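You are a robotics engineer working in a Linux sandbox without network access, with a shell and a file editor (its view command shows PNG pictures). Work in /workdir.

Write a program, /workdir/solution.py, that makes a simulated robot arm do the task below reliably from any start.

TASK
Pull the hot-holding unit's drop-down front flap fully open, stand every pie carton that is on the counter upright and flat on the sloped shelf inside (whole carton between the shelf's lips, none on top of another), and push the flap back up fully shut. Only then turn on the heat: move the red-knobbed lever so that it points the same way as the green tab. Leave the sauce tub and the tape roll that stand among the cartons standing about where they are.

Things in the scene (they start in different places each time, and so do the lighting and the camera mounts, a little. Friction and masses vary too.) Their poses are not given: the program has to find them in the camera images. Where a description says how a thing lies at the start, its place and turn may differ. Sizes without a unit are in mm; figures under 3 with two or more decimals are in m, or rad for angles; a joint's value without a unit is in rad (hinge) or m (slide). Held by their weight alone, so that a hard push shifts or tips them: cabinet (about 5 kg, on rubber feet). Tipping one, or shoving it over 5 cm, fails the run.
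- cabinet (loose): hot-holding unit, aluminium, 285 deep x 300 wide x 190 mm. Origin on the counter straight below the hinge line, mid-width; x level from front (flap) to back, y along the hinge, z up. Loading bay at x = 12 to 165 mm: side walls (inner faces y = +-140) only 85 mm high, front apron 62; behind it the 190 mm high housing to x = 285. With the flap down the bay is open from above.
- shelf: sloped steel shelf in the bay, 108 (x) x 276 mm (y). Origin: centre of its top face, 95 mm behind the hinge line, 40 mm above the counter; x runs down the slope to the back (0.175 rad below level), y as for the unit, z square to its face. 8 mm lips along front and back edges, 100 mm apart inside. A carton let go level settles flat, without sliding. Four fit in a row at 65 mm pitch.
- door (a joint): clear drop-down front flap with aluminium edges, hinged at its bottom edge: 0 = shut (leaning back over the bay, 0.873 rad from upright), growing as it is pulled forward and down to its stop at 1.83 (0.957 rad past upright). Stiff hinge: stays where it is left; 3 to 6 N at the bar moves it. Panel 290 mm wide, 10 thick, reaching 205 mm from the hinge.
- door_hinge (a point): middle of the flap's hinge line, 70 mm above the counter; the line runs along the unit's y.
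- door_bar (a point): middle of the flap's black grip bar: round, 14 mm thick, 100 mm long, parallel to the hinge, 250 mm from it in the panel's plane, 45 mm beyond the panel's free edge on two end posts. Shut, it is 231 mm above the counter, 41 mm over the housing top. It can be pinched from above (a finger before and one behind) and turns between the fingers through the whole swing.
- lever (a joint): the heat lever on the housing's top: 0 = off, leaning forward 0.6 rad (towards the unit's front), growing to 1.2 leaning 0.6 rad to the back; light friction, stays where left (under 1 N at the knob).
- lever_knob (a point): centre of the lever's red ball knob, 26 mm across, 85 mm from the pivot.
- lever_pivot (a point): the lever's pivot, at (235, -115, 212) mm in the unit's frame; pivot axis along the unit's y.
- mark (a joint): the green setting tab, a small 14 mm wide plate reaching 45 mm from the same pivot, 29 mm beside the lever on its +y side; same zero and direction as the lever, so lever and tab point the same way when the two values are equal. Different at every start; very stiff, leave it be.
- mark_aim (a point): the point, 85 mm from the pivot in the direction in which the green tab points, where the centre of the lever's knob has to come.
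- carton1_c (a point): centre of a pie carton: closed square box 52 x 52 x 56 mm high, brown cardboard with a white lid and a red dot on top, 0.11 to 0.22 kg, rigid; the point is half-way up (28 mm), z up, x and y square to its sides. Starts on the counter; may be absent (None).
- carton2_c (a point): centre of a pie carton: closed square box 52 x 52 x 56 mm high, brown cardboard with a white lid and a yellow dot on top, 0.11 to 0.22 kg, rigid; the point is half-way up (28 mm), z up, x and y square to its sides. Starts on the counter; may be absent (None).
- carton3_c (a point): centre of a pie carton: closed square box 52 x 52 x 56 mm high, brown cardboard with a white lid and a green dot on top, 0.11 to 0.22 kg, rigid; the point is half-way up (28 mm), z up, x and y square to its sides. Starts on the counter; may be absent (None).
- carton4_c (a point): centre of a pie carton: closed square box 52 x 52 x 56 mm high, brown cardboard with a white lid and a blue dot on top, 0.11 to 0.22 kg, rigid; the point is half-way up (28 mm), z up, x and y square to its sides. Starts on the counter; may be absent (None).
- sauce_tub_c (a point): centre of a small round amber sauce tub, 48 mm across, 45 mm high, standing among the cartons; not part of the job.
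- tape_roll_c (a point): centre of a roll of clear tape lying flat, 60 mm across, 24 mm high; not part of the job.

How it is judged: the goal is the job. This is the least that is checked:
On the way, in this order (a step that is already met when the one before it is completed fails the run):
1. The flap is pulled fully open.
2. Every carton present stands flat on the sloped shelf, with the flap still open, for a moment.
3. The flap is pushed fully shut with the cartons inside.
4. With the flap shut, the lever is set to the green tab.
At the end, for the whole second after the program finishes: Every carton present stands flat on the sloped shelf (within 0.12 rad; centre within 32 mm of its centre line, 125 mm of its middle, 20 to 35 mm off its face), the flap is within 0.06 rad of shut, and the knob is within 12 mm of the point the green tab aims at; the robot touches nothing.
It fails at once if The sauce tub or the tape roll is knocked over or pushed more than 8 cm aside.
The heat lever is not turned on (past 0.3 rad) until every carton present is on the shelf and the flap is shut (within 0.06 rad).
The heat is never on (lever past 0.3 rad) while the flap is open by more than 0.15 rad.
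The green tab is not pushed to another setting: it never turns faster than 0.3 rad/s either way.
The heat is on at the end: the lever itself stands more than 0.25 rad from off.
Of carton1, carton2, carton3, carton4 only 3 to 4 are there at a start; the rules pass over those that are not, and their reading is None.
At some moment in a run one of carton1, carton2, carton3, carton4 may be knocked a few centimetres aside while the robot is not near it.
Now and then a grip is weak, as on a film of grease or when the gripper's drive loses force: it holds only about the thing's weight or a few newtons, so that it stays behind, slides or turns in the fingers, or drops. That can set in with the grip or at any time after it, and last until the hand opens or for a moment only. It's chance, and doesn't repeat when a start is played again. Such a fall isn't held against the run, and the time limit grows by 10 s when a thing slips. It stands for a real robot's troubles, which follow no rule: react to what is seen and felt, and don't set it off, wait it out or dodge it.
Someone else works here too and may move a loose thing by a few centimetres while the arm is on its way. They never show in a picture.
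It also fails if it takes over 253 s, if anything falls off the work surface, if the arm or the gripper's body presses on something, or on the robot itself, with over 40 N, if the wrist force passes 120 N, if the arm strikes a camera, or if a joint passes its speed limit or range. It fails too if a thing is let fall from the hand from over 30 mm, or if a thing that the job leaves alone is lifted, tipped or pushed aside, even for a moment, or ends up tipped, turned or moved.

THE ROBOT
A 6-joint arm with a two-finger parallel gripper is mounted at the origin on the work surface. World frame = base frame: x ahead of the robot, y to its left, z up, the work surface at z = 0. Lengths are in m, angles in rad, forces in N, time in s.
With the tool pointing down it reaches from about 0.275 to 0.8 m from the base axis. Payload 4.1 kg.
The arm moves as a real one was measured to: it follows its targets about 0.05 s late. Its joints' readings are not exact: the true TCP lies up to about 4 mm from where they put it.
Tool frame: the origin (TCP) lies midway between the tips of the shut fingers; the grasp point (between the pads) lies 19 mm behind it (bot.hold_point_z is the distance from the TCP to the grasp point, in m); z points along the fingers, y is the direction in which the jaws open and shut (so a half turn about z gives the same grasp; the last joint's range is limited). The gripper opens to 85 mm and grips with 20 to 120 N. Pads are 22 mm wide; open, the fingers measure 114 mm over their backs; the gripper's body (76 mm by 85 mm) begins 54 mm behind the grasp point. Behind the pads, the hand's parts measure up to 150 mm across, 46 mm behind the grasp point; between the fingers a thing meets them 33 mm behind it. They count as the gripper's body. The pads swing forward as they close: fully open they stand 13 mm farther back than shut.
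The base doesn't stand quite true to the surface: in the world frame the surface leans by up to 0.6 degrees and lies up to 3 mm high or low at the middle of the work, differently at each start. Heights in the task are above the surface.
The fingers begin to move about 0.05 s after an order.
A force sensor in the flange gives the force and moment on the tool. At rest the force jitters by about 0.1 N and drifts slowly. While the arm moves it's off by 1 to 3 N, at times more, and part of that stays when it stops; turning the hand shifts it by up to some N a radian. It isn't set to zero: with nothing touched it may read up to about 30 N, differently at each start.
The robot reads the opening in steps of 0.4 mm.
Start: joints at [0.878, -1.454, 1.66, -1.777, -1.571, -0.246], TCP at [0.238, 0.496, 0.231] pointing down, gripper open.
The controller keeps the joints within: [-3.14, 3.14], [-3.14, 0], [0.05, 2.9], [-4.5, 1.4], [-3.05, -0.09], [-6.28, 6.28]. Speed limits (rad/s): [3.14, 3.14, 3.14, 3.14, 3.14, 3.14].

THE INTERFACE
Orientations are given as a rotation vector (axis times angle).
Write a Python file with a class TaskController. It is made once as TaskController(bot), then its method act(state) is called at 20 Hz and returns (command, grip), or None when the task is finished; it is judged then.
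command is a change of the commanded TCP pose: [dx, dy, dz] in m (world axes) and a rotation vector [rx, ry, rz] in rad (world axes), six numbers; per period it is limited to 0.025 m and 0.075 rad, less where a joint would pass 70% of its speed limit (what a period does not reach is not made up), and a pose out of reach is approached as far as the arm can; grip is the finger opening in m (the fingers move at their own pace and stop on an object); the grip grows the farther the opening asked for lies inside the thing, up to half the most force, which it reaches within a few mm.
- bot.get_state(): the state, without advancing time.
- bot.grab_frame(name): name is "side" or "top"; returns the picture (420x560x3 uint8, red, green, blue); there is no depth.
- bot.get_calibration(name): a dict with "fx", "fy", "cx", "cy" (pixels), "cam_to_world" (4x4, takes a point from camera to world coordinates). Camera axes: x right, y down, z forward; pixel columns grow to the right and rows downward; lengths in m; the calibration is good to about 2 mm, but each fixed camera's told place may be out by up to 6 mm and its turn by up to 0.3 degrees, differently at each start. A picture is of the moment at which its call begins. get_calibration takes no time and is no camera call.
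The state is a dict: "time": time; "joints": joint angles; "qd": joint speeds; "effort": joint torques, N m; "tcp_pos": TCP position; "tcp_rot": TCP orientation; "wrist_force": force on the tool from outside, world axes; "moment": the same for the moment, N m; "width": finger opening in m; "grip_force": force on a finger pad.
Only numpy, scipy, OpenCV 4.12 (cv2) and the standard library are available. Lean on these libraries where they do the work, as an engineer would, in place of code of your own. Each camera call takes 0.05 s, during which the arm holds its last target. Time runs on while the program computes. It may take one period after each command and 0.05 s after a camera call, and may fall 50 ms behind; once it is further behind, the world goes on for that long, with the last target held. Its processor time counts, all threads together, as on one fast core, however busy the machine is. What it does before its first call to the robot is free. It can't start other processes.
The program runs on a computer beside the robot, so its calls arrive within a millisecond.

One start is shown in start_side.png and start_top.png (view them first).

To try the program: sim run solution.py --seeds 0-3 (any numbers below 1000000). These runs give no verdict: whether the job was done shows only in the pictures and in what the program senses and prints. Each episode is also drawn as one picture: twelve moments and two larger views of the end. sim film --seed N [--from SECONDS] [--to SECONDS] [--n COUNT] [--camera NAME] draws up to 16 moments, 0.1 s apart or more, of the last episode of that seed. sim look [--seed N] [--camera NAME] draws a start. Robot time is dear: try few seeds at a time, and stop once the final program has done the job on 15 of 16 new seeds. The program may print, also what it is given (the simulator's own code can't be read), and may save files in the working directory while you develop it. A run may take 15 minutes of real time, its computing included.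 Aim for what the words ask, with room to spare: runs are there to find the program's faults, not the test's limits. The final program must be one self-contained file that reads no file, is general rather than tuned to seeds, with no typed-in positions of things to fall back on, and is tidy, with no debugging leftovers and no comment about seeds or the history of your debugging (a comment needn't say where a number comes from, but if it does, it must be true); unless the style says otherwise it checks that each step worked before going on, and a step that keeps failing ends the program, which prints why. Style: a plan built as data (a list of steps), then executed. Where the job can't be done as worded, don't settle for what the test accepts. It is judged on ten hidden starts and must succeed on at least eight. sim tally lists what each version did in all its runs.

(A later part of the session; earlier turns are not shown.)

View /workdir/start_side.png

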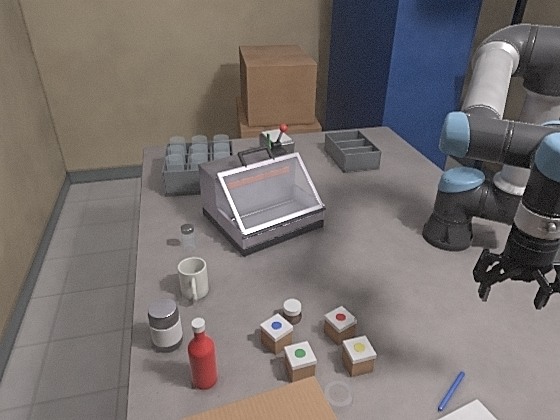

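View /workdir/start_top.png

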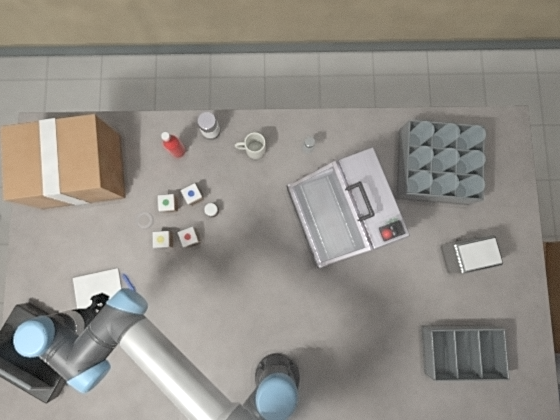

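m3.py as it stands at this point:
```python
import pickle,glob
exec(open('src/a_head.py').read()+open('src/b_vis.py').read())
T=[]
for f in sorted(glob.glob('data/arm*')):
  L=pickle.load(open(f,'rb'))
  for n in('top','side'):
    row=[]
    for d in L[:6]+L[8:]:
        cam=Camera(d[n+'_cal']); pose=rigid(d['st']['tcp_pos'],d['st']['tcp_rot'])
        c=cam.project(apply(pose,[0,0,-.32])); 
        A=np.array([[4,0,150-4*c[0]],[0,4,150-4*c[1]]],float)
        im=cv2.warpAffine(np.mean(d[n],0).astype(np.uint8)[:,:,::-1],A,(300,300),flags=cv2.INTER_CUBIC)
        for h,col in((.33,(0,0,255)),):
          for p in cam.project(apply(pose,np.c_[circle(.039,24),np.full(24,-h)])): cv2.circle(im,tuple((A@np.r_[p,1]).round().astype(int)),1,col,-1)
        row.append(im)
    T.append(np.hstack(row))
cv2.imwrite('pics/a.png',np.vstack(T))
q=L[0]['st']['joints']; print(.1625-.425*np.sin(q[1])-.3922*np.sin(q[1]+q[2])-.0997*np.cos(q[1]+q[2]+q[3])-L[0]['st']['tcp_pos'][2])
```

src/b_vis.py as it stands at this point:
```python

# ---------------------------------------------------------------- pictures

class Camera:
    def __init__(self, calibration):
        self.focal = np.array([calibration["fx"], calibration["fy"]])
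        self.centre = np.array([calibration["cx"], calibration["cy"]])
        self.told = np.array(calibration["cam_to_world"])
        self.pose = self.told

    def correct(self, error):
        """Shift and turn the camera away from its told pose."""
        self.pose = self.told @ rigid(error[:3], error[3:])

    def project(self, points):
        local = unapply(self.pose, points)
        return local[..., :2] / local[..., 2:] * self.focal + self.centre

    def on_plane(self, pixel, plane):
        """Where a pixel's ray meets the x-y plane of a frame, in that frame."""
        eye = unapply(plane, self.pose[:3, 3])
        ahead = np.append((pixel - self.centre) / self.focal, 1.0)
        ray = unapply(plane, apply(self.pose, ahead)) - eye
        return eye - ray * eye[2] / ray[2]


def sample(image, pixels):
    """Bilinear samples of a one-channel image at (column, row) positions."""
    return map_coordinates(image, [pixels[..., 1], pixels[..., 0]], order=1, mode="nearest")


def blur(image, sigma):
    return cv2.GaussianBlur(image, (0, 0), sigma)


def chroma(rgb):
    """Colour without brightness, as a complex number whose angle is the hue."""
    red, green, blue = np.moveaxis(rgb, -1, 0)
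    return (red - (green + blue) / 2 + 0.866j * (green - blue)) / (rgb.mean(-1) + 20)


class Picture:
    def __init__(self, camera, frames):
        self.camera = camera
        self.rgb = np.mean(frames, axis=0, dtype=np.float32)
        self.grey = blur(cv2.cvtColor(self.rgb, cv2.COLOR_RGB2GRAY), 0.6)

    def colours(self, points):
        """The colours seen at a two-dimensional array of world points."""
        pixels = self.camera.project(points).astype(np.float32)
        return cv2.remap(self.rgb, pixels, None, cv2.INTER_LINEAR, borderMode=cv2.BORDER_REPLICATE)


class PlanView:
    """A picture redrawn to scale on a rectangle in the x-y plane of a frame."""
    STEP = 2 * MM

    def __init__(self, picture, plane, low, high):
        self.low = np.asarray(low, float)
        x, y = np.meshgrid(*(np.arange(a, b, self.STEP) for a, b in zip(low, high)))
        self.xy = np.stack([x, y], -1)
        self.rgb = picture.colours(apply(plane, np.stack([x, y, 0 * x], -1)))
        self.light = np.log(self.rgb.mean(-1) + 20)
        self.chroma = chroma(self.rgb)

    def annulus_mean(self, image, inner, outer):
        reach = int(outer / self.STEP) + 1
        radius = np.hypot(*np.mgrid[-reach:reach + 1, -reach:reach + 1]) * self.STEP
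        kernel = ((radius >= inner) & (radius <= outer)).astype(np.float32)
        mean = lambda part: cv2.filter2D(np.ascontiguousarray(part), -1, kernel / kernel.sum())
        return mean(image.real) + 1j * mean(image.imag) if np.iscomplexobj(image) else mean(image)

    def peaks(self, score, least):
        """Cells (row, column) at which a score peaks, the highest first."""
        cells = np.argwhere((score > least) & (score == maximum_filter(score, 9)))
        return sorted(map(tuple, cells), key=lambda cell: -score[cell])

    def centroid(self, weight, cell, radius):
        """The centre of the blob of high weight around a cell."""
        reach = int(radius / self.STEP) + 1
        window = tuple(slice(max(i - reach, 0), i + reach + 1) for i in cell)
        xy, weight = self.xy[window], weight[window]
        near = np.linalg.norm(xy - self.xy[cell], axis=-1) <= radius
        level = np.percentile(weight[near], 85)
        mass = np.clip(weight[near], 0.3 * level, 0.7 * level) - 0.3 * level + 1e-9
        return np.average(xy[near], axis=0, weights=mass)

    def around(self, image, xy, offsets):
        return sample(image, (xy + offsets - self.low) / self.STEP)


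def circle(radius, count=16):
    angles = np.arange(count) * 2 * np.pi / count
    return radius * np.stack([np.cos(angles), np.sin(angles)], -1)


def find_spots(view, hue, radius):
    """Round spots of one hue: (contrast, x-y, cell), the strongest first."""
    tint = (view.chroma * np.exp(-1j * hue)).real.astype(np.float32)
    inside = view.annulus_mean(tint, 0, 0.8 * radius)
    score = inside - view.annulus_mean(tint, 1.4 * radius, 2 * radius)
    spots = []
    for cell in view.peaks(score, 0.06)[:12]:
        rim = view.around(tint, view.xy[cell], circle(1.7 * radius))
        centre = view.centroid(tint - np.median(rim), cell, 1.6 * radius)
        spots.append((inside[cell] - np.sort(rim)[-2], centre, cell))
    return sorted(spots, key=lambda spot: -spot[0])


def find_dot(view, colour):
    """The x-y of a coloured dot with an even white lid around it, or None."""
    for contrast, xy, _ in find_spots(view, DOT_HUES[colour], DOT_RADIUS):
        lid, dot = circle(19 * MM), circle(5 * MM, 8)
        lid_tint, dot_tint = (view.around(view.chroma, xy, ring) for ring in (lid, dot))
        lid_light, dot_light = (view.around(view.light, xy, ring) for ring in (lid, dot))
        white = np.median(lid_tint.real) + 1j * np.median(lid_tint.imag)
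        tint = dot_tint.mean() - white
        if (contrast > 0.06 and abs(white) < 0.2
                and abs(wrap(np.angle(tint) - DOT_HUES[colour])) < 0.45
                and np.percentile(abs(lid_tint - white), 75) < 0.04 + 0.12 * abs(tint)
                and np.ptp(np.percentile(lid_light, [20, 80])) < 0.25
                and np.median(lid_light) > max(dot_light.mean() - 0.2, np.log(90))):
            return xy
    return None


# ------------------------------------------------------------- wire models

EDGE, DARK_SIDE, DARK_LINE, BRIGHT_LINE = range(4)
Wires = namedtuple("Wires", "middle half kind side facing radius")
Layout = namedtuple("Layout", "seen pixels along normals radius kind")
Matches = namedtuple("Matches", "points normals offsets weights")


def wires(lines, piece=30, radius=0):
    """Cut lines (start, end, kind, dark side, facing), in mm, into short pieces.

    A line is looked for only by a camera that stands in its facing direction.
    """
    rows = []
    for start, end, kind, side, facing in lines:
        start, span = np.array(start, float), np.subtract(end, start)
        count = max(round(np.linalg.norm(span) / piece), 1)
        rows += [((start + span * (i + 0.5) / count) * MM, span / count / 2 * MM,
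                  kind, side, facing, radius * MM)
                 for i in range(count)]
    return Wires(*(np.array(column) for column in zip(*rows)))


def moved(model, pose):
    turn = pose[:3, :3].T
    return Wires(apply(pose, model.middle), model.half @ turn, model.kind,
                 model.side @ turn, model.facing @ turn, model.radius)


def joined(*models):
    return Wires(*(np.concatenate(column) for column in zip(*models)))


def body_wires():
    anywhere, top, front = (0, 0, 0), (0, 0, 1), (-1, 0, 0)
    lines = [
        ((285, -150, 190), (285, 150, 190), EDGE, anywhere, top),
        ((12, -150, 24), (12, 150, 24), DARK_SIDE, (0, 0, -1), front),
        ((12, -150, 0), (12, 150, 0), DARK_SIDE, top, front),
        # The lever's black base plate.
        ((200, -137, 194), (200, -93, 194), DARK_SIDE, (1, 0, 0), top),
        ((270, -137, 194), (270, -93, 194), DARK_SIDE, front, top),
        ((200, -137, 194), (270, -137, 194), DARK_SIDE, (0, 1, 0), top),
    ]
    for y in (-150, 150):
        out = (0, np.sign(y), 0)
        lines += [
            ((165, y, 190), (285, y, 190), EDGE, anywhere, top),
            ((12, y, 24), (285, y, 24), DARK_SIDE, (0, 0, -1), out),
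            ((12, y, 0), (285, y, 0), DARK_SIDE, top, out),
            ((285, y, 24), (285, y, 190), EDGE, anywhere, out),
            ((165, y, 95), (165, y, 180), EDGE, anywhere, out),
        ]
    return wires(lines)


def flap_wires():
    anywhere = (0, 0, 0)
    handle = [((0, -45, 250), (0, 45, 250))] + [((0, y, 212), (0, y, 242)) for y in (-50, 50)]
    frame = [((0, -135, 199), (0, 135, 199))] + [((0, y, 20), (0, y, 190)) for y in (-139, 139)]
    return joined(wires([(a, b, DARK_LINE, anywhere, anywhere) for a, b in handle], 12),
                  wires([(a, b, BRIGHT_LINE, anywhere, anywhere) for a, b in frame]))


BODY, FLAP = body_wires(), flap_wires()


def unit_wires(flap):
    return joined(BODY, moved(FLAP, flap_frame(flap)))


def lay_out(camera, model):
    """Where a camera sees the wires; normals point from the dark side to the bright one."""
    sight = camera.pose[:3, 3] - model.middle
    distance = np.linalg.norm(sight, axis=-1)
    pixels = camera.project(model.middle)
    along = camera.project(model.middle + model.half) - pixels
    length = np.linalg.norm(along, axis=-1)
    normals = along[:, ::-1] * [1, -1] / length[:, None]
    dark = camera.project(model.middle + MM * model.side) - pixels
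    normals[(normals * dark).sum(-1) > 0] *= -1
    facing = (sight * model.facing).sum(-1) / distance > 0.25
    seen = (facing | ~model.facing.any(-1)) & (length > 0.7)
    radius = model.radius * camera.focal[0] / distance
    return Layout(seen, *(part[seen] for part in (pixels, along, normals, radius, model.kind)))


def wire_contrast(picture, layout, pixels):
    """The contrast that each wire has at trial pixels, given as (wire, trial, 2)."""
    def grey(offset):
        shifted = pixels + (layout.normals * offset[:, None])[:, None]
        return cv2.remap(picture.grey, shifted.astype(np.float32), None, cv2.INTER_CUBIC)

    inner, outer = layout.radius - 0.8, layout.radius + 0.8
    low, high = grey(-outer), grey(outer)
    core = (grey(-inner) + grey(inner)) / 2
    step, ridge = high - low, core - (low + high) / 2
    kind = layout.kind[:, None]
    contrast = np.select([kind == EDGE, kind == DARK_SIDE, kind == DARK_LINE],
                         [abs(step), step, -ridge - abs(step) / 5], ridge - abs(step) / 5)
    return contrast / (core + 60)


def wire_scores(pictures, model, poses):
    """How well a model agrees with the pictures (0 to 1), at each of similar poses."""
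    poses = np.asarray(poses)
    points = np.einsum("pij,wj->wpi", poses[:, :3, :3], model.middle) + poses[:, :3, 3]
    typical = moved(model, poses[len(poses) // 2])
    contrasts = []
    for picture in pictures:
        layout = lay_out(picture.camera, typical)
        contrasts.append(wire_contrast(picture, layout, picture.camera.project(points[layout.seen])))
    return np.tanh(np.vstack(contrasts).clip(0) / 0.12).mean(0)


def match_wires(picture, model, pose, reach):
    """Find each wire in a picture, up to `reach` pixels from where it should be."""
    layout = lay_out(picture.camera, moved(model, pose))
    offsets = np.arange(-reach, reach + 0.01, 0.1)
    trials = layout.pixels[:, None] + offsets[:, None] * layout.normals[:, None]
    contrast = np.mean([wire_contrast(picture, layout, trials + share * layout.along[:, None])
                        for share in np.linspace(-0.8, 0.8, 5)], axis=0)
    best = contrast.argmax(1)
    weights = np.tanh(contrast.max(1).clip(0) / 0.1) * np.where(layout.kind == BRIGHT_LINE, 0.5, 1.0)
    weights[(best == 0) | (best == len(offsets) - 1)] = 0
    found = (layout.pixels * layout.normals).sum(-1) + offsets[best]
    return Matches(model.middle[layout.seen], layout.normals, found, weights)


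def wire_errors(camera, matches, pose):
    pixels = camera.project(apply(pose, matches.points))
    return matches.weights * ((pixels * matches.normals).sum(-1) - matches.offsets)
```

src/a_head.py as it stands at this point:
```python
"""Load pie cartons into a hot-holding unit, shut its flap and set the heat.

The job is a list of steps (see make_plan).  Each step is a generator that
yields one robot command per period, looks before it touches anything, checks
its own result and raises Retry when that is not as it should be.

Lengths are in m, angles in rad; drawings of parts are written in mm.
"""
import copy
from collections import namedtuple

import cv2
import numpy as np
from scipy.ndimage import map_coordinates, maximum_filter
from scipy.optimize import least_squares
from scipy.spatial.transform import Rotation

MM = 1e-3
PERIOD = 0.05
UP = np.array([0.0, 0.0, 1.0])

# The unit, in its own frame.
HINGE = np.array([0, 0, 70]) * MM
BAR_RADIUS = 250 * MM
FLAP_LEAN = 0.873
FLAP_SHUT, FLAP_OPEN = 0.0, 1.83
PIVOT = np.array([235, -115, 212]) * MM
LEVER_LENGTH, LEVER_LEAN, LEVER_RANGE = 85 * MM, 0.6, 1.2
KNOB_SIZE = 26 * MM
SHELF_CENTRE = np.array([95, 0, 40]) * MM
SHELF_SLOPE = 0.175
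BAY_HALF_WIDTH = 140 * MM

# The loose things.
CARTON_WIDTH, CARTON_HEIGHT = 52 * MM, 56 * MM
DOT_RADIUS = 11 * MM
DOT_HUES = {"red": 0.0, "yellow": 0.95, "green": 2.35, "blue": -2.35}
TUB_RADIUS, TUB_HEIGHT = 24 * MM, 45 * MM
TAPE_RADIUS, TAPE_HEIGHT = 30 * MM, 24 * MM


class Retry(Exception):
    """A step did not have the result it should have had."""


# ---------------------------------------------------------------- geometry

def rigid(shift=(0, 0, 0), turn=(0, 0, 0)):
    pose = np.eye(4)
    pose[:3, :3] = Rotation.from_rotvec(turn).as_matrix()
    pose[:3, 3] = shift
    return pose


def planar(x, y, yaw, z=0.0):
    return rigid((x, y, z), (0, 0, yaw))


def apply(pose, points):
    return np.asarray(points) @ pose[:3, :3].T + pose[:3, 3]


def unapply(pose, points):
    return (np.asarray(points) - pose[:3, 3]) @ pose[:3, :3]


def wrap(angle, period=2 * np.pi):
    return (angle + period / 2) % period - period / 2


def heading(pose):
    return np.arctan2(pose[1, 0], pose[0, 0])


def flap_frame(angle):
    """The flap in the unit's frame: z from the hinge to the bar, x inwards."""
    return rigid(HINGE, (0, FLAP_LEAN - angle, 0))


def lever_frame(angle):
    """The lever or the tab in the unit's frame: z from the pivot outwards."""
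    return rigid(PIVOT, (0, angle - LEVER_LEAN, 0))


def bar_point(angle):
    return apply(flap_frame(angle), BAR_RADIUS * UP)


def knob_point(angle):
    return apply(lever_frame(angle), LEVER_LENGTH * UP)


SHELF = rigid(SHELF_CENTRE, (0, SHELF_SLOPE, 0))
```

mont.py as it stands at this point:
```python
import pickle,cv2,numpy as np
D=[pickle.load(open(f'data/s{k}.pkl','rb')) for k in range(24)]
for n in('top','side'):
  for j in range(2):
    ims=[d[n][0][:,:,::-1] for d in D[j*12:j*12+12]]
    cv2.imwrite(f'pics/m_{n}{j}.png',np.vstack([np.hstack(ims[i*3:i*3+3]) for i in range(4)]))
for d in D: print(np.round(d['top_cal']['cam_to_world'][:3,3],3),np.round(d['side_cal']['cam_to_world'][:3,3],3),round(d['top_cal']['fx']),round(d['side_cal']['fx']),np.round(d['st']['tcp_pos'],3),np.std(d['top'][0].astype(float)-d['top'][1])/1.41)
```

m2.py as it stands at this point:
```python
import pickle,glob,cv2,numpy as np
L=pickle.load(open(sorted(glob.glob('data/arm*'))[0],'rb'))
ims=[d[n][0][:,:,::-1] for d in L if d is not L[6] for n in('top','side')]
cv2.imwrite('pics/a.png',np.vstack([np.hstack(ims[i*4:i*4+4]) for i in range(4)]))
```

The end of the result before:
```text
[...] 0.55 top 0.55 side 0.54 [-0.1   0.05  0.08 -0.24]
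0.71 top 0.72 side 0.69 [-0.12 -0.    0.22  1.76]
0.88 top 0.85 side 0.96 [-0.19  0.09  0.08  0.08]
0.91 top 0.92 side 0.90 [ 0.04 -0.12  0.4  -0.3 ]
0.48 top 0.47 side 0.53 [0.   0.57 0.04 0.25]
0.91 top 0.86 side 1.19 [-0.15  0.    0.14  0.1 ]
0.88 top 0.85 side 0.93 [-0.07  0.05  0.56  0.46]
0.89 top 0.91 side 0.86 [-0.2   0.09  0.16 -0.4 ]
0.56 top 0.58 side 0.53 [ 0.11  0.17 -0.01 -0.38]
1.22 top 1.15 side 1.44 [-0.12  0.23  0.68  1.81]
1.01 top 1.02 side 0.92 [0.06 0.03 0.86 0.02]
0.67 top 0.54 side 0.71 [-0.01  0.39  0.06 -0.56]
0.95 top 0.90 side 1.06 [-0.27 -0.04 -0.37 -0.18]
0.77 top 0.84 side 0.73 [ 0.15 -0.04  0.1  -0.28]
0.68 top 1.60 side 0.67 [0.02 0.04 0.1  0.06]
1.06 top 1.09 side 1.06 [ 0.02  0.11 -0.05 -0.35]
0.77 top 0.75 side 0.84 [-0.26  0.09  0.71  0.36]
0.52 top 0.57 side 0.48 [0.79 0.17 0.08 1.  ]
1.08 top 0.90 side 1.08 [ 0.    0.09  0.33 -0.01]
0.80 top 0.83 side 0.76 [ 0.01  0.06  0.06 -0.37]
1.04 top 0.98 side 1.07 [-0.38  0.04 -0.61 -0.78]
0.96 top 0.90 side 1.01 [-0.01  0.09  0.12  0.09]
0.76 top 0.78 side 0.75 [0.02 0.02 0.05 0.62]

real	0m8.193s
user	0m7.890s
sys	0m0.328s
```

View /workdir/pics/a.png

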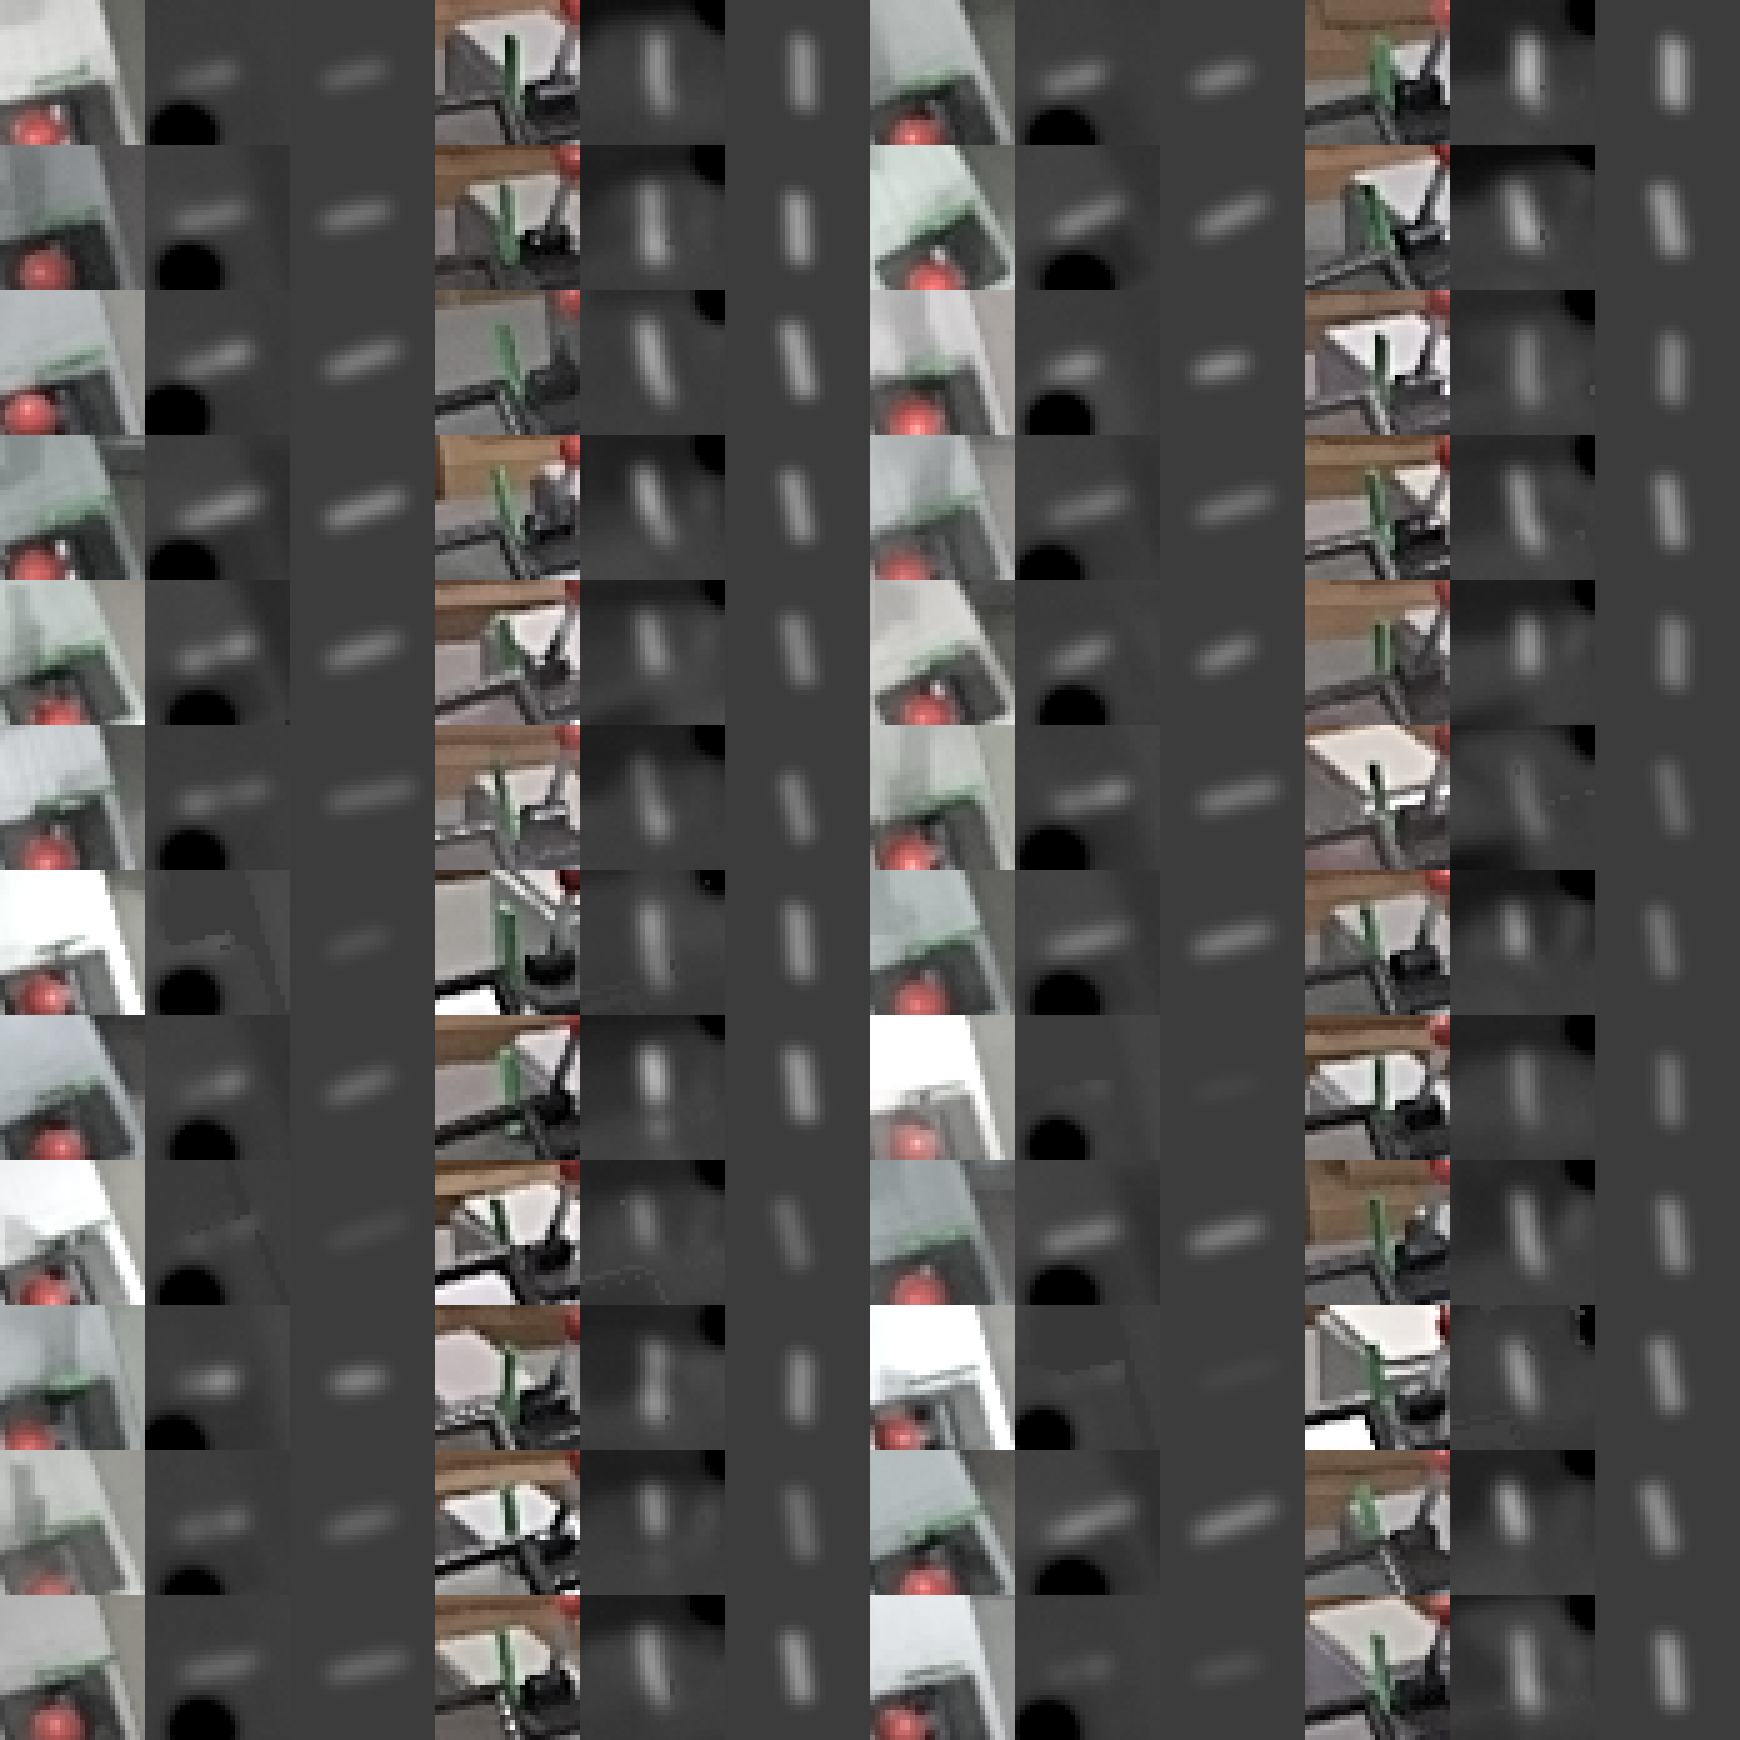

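```bash
cd /workdir; python3 - <<'E'
s=open('src/b_vis.py').read()
a=s.index('def body_wires'); b=s.index('BODY, FLAP =')
s=s[:a]+'''def body_wires():
    anywhere, above, overhead = (0, 0, 0), (0, 0, 1), (0, 0, 0.4)
    front, back, below = (-1, 0, 0), (1, 0, 0), (0, 0, -1)
    lines = [
        ((283.5, -150, 190), (283.5, 150, 190), EDGE, anywhere, above),  # housing top
        ((2, -150, 29), (2, 150, 29), DARK_SIDE, below, front),  # black plinth
        ((2, -150, 1), (2, 150, 1), DARK_SIDE, above, front),
        ((200, -137, 194), (200, -93, 194), DARK_SIDE, back, overhead),  # black plate under the lever
        ((271.5, -137, 194), (271.5, -93, 194), DARK_SIDE, front, overhead),
        ((200, -137.5, 194), (270, -137.5, 194), DARK_SIDE, (0, 1, 0), overhead),
    ]
    for y in (-148.7, 148.7):
        out = (0, np.sign(y), 0)
        lines += [
            ((165, y, 190), (285, y, 190), EDGE, anywhere, above),
            ((12, y, 29), (285, y, 29), DARK_SIDE, below, out),
            ((12, y, 1), (285, y, 1), DARK_SIDE, above, out),
            ((285, y, 30), (285, y, 190), EDGE, anywhere, out),
            ((165, y, 95), (165, y, 180), EDGE, anywhere, out),
        ]
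    return wires(lines)


def flap_wires():
    def rods(ends, kind, piece, radius):
        return wires([(start, end, kind, (0, 0, 0), (0, 0, 0)) for start, end in ends], piece, radius)

    bar = [((0, -45, 250), (0, 45, 250))]
    posts = [((0, y, 212), (0, y, 242)) for y in (-50, 50)]
    frame = [((0, -135, 199), (0, 135, 199))] + [((0, y, 20), (0, y, 190)) for y in (-139, 139)]
    return joined(rods(bar, DARK_LINE, 8, 7), rods(posts, DARK_LINE, 10, 5), rods(frame, BRIGHT_LINE, 45, 7))


'''+s[b:]
a=s.index('def unit_wires'); b=s.index('def lay_out')
s=s[:a]+s[b:]
s=s.replace("np.where(layout.kind == BRIGHT_LINE, 0.5, 1.0)","np.where(layout.kind == BRIGHT_LINE, 0.2, 1.0)")
s=s.replace("import copy\n","")
s+='''
# ------------------------------------------------ the wrist cap as a marker

OUTWARDS = circle(1.0, 20)


def cap_points(state):
    """Points on the blue cap that tops the wrist, for a hand that points straight down."""
    ring = circle(1.0, 48)
    base = state["joints"][0]
    hem = 294.5 - 17 * ring @ [np.cos(base), np.sin(base)]
    rings = [np.column_stack([radius * ring, np.broadcast_to(height, len(ring))])
             for radius, height in ((29, 328.2), (35.4, 321.8), (38.2, hem))]
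    return np.vstack(rings) * MM + state["tcp_pos"]


def match_cap(picture, points, reach):
    """Find the cap's outline in a picture, up to `reach` pixels from where it should be."""
    pixels = picture.camera.project(points)
    extreme = (pixels @ OUTWARDS.T).argmax(0)
    pixels = pixels[extreme]
    blue = blur(picture.rgb[..., 1] - picture.rgb[..., 0], 0.8)
    offsets = np.arange(-reach, reach + 0.01, 0.1)
    trials = pixels[:, None] + offsets[:, None] * OUTWARDS[:, None]
    fall = sample(blue, trials - OUTWARDS[:, None]) - sample(blue, trials + OUTWARDS[:, None])
    best = fall.argmax(1)
    inside = ((pixels > reach + 2) & (pixels < np.array(blue.shape[::-1]) - reach - 2)).all(1)
    weights = inside & (fall.max(1) > 6) & (best > 0) & (best < len(offsets) - 1)
    return Matches(points[extreme], OUTWARDS, (pixels * OUTWARDS).sum(-1) + offsets[best], weights)

'''
open('src/b_vis.py','w').write(s)
E
sed -i '/^import copy/d' src/a_head.py
cat > src/c_scene.py <<'E'

# ------------------------------------------------------------------- scene

Carton = namedtuple("Carton", "pose on_shelf")  # pose: the middle of its underside
COUNTER_LOW, COUNTER_HIGH = (0.1, -0.7), (0.9, 0.7)  # the part within the arm's reach


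def square_outline(half, count=7):
    """Points along the four sides of a square."""
    side = np.stack([np.full(count, half), np.linspace(-21, 21, count) * MM], -1)
    return np.vstack([turned(side, quarter * np.pi / 2) for quarter in range(4)])


def turned(xy, angle):
    return xy @ planar(0, 0, angle)[:2, :2].T


def lid_yaw(sightings):
    """The turn of a square lid, from (view, x-y of its middle) pairs."""
    yaws = np.arange(45) * np.pi / 90
    spin = np.exp(1j * yaws)[:, None]
    inner, outer = (spin * (square_outline(half) @ [1, 1j]) for half in (23 * MM, 30 * MM))
    inner, outer = (np.stack([ring.real, ring.imag], -1) for ring in (inner, outer))
    score = sum(np.tanh((view.around(view.light, xy, inner) - view.around(view.light, xy, outer)) / 0.5).mean(1)
                for view, xy in sightings)
    weight = (score - np.percentile(score, 60)).clip(0)
    return np.angle(weight @ np.exp(4j * yaws)) / 4


class Scene:
    """What the cameras have found out, kept up to date by looking again."""

    def __init__(self, bot):
        self.bot = bot
        self.cameras = [Camera(bot.get_calibration(name)) for name in ("top", "side")]
        self.ground = np.eye(4)
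        self.unit_place = None  # x, y, yaw on the ground
        self.flap = FLAP_SHUT
        self.cartons = {}
        self.colours = set()
        self.cap_sightings = []
        self.tab_pictures = []

    @property
    def unit(self):
        return self.ground @ planar(*self.unit_place)

    def picture(self, name, count=2):
        camera = self.cameras[("top", "side").index(name)]
        return Picture(camera, [self.bot.grab_frame(name) for _ in range(count)])

    def pictures(self, count=2):
        return [self.picture(name, count) for name in ("top", "side")]

    # The unit.

    def discover_unit(self, top):
        """Try every red spot as the lever's knob, with the unit at every turn."""
        view = PlanView(top, planar(0, 0, 0, knob_point(0.1)[2]), COUNTER_LOW, COUNTER_HIGH)
        model = joined(BODY, moved(FLAP, flap_frame(0.05)))
        spots = [xy for _, xy, _ in find_spots(view, DOT_HUES["red"], KNOB_SIZE / 2)[:5]]
        knobs = np.array([knob_point(lever)[:2] for lever in np.linspace(0, 0.2, 5)])
        best = 0.0
        for xy in spots:
            for yaw in np.arange(-np.pi, np.pi, 0.03):
                origins = xy - turned(knobs, yaw)
                scores = wire_scores([top], model, [planar(*origin, yaw) for origin in origins])
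                if scores.max() > best:
                    best, self.unit_place = scores.max(), np.append(origins[scores.argmax()], yaw)
        if best < 0.3:
            raise Retry("the unit is not to be seen")
        self.fit_unit([top])

    def search_unit(self, pictures, reach, turn):
        """The best place for the unit near the known one, and its score."""
        shifts = np.arange(-reach, reach + 1e-6, 3 * MM)
        shifts = np.stack(np.meshgrid(shifts, shifts), -1).reshape(-1, 2)
        best = (0.0, self.unit_place)
        for yaw in self.unit_place[2] + np.arange(-turn, turn + 1e-6, 0.02):
            poses = np.tile(planar(0, 0, yaw), (len(shifts), 1, 1))
            poses[:, :2, 3] = self.unit_place[:2] + shifts
            scores = wire_scores(pictures, BODY, self.ground @ poses)
            if scores.max() > best[0]:
                best = (scores.max(), np.append(poses[scores.argmax(), :2, 3], yaw))
        return best

    def fit_unit(self, pictures):
        for reach in (2.5, 1.5):
            found = [(picture.camera, match_wires(picture, BODY, self.unit, reach)) for picture in pictures]

            def errors(place):
                pose = self.ground @ planar(*place)
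                return np.concatenate([wire_errors(camera, matches, pose) for camera, matches in found])

            self.unit_place = least_squares(errors, self.unit_place, loss="cauchy", f_scale=0.5,
                                            x_scale=0.01, max_nfev=20).x

    def follow_unit(self, pictures):
        """Find the unit anew if it has left its place.  Returns whether it had."""
        score = wire_scores(pictures, BODY, [self.unit])[0]
        nearby, place = self.search_unit(pictures, 9 * MM, 0.02)
        if score > 0.55 and nearby < score + 0.1:
            return False
        best, place = self.search_unit(pictures, 60 * MM, 0.24)
        if best < score + 0.1:
            return False
        self.unit_place = place
        self.fit_unit(pictures)
        return True

    def find_flap(self, pictures):
        angles = np.arange(FLAP_SHUT - 0.05, FLAP_OPEN + 0.06, 0.01)
        scores = np.concatenate([wire_scores(pictures, FLAP, [self.unit @ flap_frame(a) for a in part])
                                 for part in np.array_split(angles, 16)])
        self.flap = angles[scores.argmax()]
        found = [(picture.camera, match_wires(picture, FLAP, self.unit @ flap_frame(self.flap), 2))
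                 for picture in pictures]

        def errors(angle):
            pose = self.unit @ flap_frame(angle[0])
            return np.concatenate([wire_errors(camera, matches, pose) for camera, matches in found])

        self.flap = least_squares(errors, [self.flap], loss="cauchy", f_scale=0.5, x_scale=0.01).x[0]

    # The cameras.

    def sight_cap(self, state):
        self.cap_sightings += [(picture, cap_points(state)) for picture in self.pictures(1)]

    def calibrate(self, pictures):
        """Adjust cameras, ground and unit until all that was seen agrees with the arm."""
        doubt = np.array(2 * ([3 * MM] * 3 + [0.0022] * 3) + [2 * MM, 0.004, 0.004])
        lids = self.ground @ planar(0, 0, 0, CARTON_HEIGHT)
        views = [PlanView(picture, lids, COUNTER_LOW, COUNTER_HIGH) for picture in pictures]
        dots = [[find_dot(view, colour) for view in views] for colour in DOT_HUES]
        dots = np.array([pair for pair in dots if all(xy is not None for xy in pair)]).reshape(-1, 2, 2)
        dots = dots[np.linalg.norm(dots[:, 0] - dots[:, 1], axis=-1) < 0.03]
        on_lid = lambda xy: apply(self.ground, np.column_stack([xy, np.full(len(xy), CARTON_HEIGHT)]))
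        dot_pixels = [camera.project(on_lid(dots[:, i])) for i, camera in enumerate(self.cameras)]
        middle = planar(*self.unit_place[:2], 0)

        def errors(values, found):
            for camera, error in zip(self.cameras, values[:12].reshape(2, 6)):
                camera.correct(error)
            self.ground = middle @ rigid(values[12] * UP, (*values[13:15], 0)) @ np.linalg.inv(middle)
            self.unit_place = values[15:18]
            poses = {"world": np.eye(4), "unit": self.unit, "flap": self.unit @ flap_frame(values[18])}
            points = on_lid(values[19:].reshape(-1, 2))
            return np.concatenate(
                [values[:15] / doubt / 2, (values[15:] - start[15:]) / 0.1]
                + [wire_errors(camera, matches, poses[frame]) / noise for camera, matches, frame, noise in found]
                + [(camera.project(points) - pixels).ravel() / 0.5
                   for camera, pixels in zip(self.cameras, dot_pixels)])

        values = start = np.concatenate([np.zeros(15), self.unit_place, [self.flap], dots[:, 0].ravel()])
        for stage, reach in enumerate((8, 3, 2, 2)):
            found = [(picture.camera, match_cap(picture, points, reach), "world", 2.0)
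                     for picture, points in self.cap_sightings]
            if stage == 1:
                self.unit_place = self.search_unit(pictures, 15 * MM, 0.04)[1]
                self.find_flap(pictures)
                values[15:19] = *self.unit_place, self.flap
            if stage >= 1:
                flap = self.unit @ flap_frame(values[18])
                for picture in pictures:
                    found += [(picture.camera, match_wires(picture, BODY, self.unit, reach), "unit", 1.4),
                              (picture.camera, match_wires(picture, FLAP, flap, reach), "flap", 2.0)]
            values = least_squares(errors, values, args=(found,), loss="soft_l1", f_scale=0.5,
                                   x_scale=0.003, ftol=1e-4, max_nfev=20).x
            errors(values, found)
        self.values = values

    # The cartons.

    def find_cartons(self, pictures):
        """Find the cartons that stand upright, on the shelf or on the counter."""
        self.cartons = {}
        places = ((self.unit @ SHELF, True, (-0.09, -0.17), (0.09, 0.17)),
                  (self.ground, False, COUNTER_LOW, COUNTER_HIGH))
        for floor, on_shelf, low, high in places:
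            views = [PlanView(picture, floor @ rigid(CARTON_HEIGHT * UP), low, high) for picture in pictures]
            for colour in DOT_HUES.keys() - self.cartons.keys():
                sightings = [(view, find_dot(view, colour)) for view in views]
                sightings = [(view, xy) for view, xy in sightings if xy is not None]
                if sightings:
                    xy = np.mean([xy for _, xy in sightings], axis=0)
                    self.cartons[colour] = Carton(floor @ planar(*xy, lid_yaw(sightings)), on_shelf)
                    self.spread = np.linalg.norm(sightings[0][1] - sightings[-1][1])
        self.colours |= self.cartons.keys()

    # The lever.

    def lever_angle(self, pictures):
        """The lever's angle, from the place of its red knob."""
        sightings = []
        for picture in pictures:
            camera = picture.camera
            middle = apply(self.unit, knob_point(LEVER_LEAN))
            facing = Rotation.align_vectors([camera.pose[:3, 3] - middle], [UP])[0]
            plane = rigid(middle, facing.as_rotvec())
            spots = find_spots(PlanView(picture, plane, (-0.09, -0.09), (0.09, 0.09)), -0.9, KNOB_SIZE / 2)
            if spots:
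                sightings.append((camera, camera.project(apply(plane, np.append(spots[0][1], 0)))))
        angles = np.arange(-0.1, LEVER_RANGE + 0.1, 0.004)
        knobs = apply(self.unit, [knob_point(angle) for angle in angles])
        misses = [np.linalg.norm(camera.project(knobs) - pixel, axis=-1) for camera, pixel in sightings]
        misses = [miss for miss in misses if miss.min() < 3]
        if not misses:
            raise Retry("the lever's knob is not to be seen")
        return angles[np.square(misses).sum(0).argmin()]

E
cat > t4.py <<'E'
import pickle,time,sys,glob,numpy;numpy.set_printoptions(linewidth=200,suppress=True)
exec(''.join(open(f'src/{n}.py').read() for n in('a_head','b_vis','c_scene')))
class Bot:
    def __init__(s,d): s.d=d;s.i=0
    def get_calibration(s,n): return s.d[n+'_cal']
    def grab_frame(s,n): s.i+=1; return s.d[n][s.i%len(s.d[n])]
if __name__=='__main__':
  D=[pickle.load(open(f'data/s{k}.pkl','rb')) for k in range(24)]
  g,X=pickle.load(open('G.pkl','rb'));T=[]
  for d,x in zip(D,X):
    t=[time.process_time()]; sc=Scene(Bot(d)); P=sc.pictures(); sc.discover_unit(P[0]); t.append(time.process_time()); sc.sight_cap(d['st']); sc.calibrate(P); t.append(time.process_time())
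    mv=sc.follow_unit(P); sc.find_flap(P); t.append(time.process_time());sc.find_cartons(P); t.append(time.process_time())
    print(((sc.unit_place-x[15:18])*1e3).round(1),mv,round(sc.flap,3),x[18].round(3),sc.lever_angle(P).round(3),[wire_scores([p],BODY,[sc.unit]).round(2) for p in P],{k[0]:v.on_shelf for k,v in sc.cartons.items()},np.diff(t).round(2))
    im=cv2.resize(P[0].rgb.astype(np.uint8)[...,::-1],None,fx=3,fy=3,interpolation=cv2.INTER_CUBIC)
    for c in sc.cartons.values():
        for p in P[0].camera.project(apply(c.pose,np.c_[square_outline(.026),np.full(28,.056)])): cv2.circle(im,tuple((p*3+1).round().astype(int)),1,(0,0,255),-1)
    T.append(im[460:850,370:700])
  cv2.imwrite('pics/a.png',np.vstack([np.hstack(T[i*6:i*6+6]) for i in range(4)]))
E
OMP_NUM_THREADS=1 python3 t4.py
```

View /workdir/pics/a.png

```text
[-0.2 -0.   3.3] False 0.087 0.086 0.112 [array([0.97], dtype=float32), array([0.89], dtype=float32)] {'g': False, 'y': False, 'b': False} [0.71 0.66 0.03 0.36]
[-0.5  1.   3.1] False 0.027 0.036 0.076 [array([0.8], dtype=float32), array([0.88], dtype=float32)] {'g': False, 'r': False, 'y': False, 'b': False} [0.88 0.71 0.04 0.46]
[-0.1 -1.6  3.4] False 0.001 -0.001 0.104 [array([0.9], dtype=float32), array([0.86], dtype=float32)] {'g': False, 'r': False, 'y': False, 'b': False} [0.84 0.73 0.04 0.46]
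[-0.3 -0.4  0.5] False 0.012 0.006 0.128 [array([0.97], dtype=float32), array([0.87], dtype=float32)] {'r': False, 'y': False, 'b': False} [0.85 0.65 0.04 0.45]
[-1.9 -0.9  0.9] False 0.088 0.087 0.076 [array([0.8], dtype=float32), array([0.7], dtype=float32)] {'g': False, 'r': False, 'y': False, 'b': False} [0.82 0.69 0.03 0.44]
[-0.1  0.9 -0.7] False 0.032 0.033 0.12 [array([0.9], dtype=float32), array([0.89], dtype=float32)] {'g': False, 'r': False, 'y': False, 'b': False} [0.82 0.66 0.04 0.45]
[ 0.9 -0.9  0.2] False 0.095 0.094 0.016 [array([0.9], dtype=float32), array([0.91], dtype=float32)] {'g': False, 'y': False, 'b': False} [0.47 0.52 0.03 0.43]
[ 0.5  0.6 -0.5] False 0.041 0.04 0.024 [array([0.89], dtype=float32), array([0.89], dtype=float32)] {'g': False, 'y': False, 'b': False} [0.85 0.71 0.04 0.44]
[ 0.5 -0.5 -0.9] False 0.044 0.042 0.1 [array([0.94], dtype=float32), array([0.87], dtype=float32)] {'r': False, 'y': False, 'b': False} [0.79 0.64 0.04 0.43]
[0.8 0.7 1.7] False 0.053 0.059 0.088 [array([0.96], dtype=float32), array([0.85], dtype=float32)] {'g': False, 'r': False, 'y': False, 'b': False} [0.79 0.71 0.03 0.42]
[ 0.7  0.2 -0.2] False 0.015 0.019 0.14 [array([0.98], dtype=float32), array([0.71], dtype=float32)] {'g': False, 'r': False, 'y': False, 'b': False} [0.8  0.65 0.04 0.43]
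[ 1.6 -2.  -0.6] False 0.095 0.091 0.092 [array([0.79], dtype=float32), array([0.8], dtype=float32)] {'g': False, 'r': False, 'b': False} [0.83 0.68 0.03 0.44]
[ 1.4  0.6 -0.3] False 0.065 0.063 0.132 [array([0.96], dtype=float32), array([0.93], dtype=float32)] {'g': False, 'r': False, 'y': False, 'b': False} [0.82 0.67 0.04 0.43]
[ 0.5 -1.2  1.3] False 0.095 0.1 0.148 [array([0.98], dtype=float32), array([0.89], dtype=float32)] {'g': False, 'r': False, 'y': False, 'b': False} [0.57 0.48 0.03 0.35]
[-0.3 -0.   3.2] False 0.094 0.094 0.136 [array([0.89], dtype=float32), array([0.89], dtype=float32)] {'g': False, 'r': False, 'y': False, 'b': False} [0.46 0.44 0.02 0.31]
[ 1.  -1.1 -2.3] False 0.084 0.083 0.104 [array([0.96], dtype=float32), array([0.92], dtype=float32)] {'g': False, 'y': False, 'b': False} [0.47 0.44 0.02 0.3 ]
[-0.   0.5  0.9] False 0.081 0.08 0.092 [array([0.97], dtype=float32), array([0.89], dtype=float32)] {'g': False, 'r': False, 'y': False} [0.52 0.53 0.03 0.37]
[ 0.8 -1.8 -0.5] False 0.059 0.056 0.108 [array([0.85], dtype=float32), array([0.88], dtype=float32)] {'g': False, 'r': False, 'y': False, 'b': False} [0.69 0.65 0.03 0.37]
[ 1.2 -1.1 -2.7] False -0.008 -0.008 0.032 [array([0.76], dtype=float32), array([0.9], dtype=float32)] {'g': False, 'r': False, 'y': False, 'b': False} [0.7  0.57 0.03 0.39]
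[ 0.5 -1.4 -0.1] False 0.083 0.078 0.04 [array([0.98], dtype=float32), array([0.97], dtype=float32)] {'g': False, 'r': False, 'y': False} [0.71 0.57 0.03 0.38]
[ 0.8 -0.5  0.5] False 0.102 0.103 0.064 [array([0.91], dtype=float32), array([0.87], dtype=float32)] {'g': False, 'r': False, 'b': False} [0.7  0.55 0.03 0.32]
[ 0.1 -1.8 -0. ] False 0.074 0.064 0.112 [array([0.9], dtype=float32), array([0.79], dtype=float32)] {'g': False, 'r': False, 'y': False, 'b': False} [0.48 0.43 0.02 0.3 ]
[-0.2 -1.4  3.4] False 0.068 0.063 0.164 [array([0.8], dtype=float32), array([0.88], dtype=float32)] {'g': False, 'r': False, 'b': False} [0.78 0.61 0.03 0.34]
[ 0.8 -2.3 -1.7] False 0.053 0.041 0.072 [array([0.93], dtype=float32), array([0.88], dtype=float32)] {'r': False, 'y': False, 'b': False} [0.68 0.68 0.03 0.44]
```

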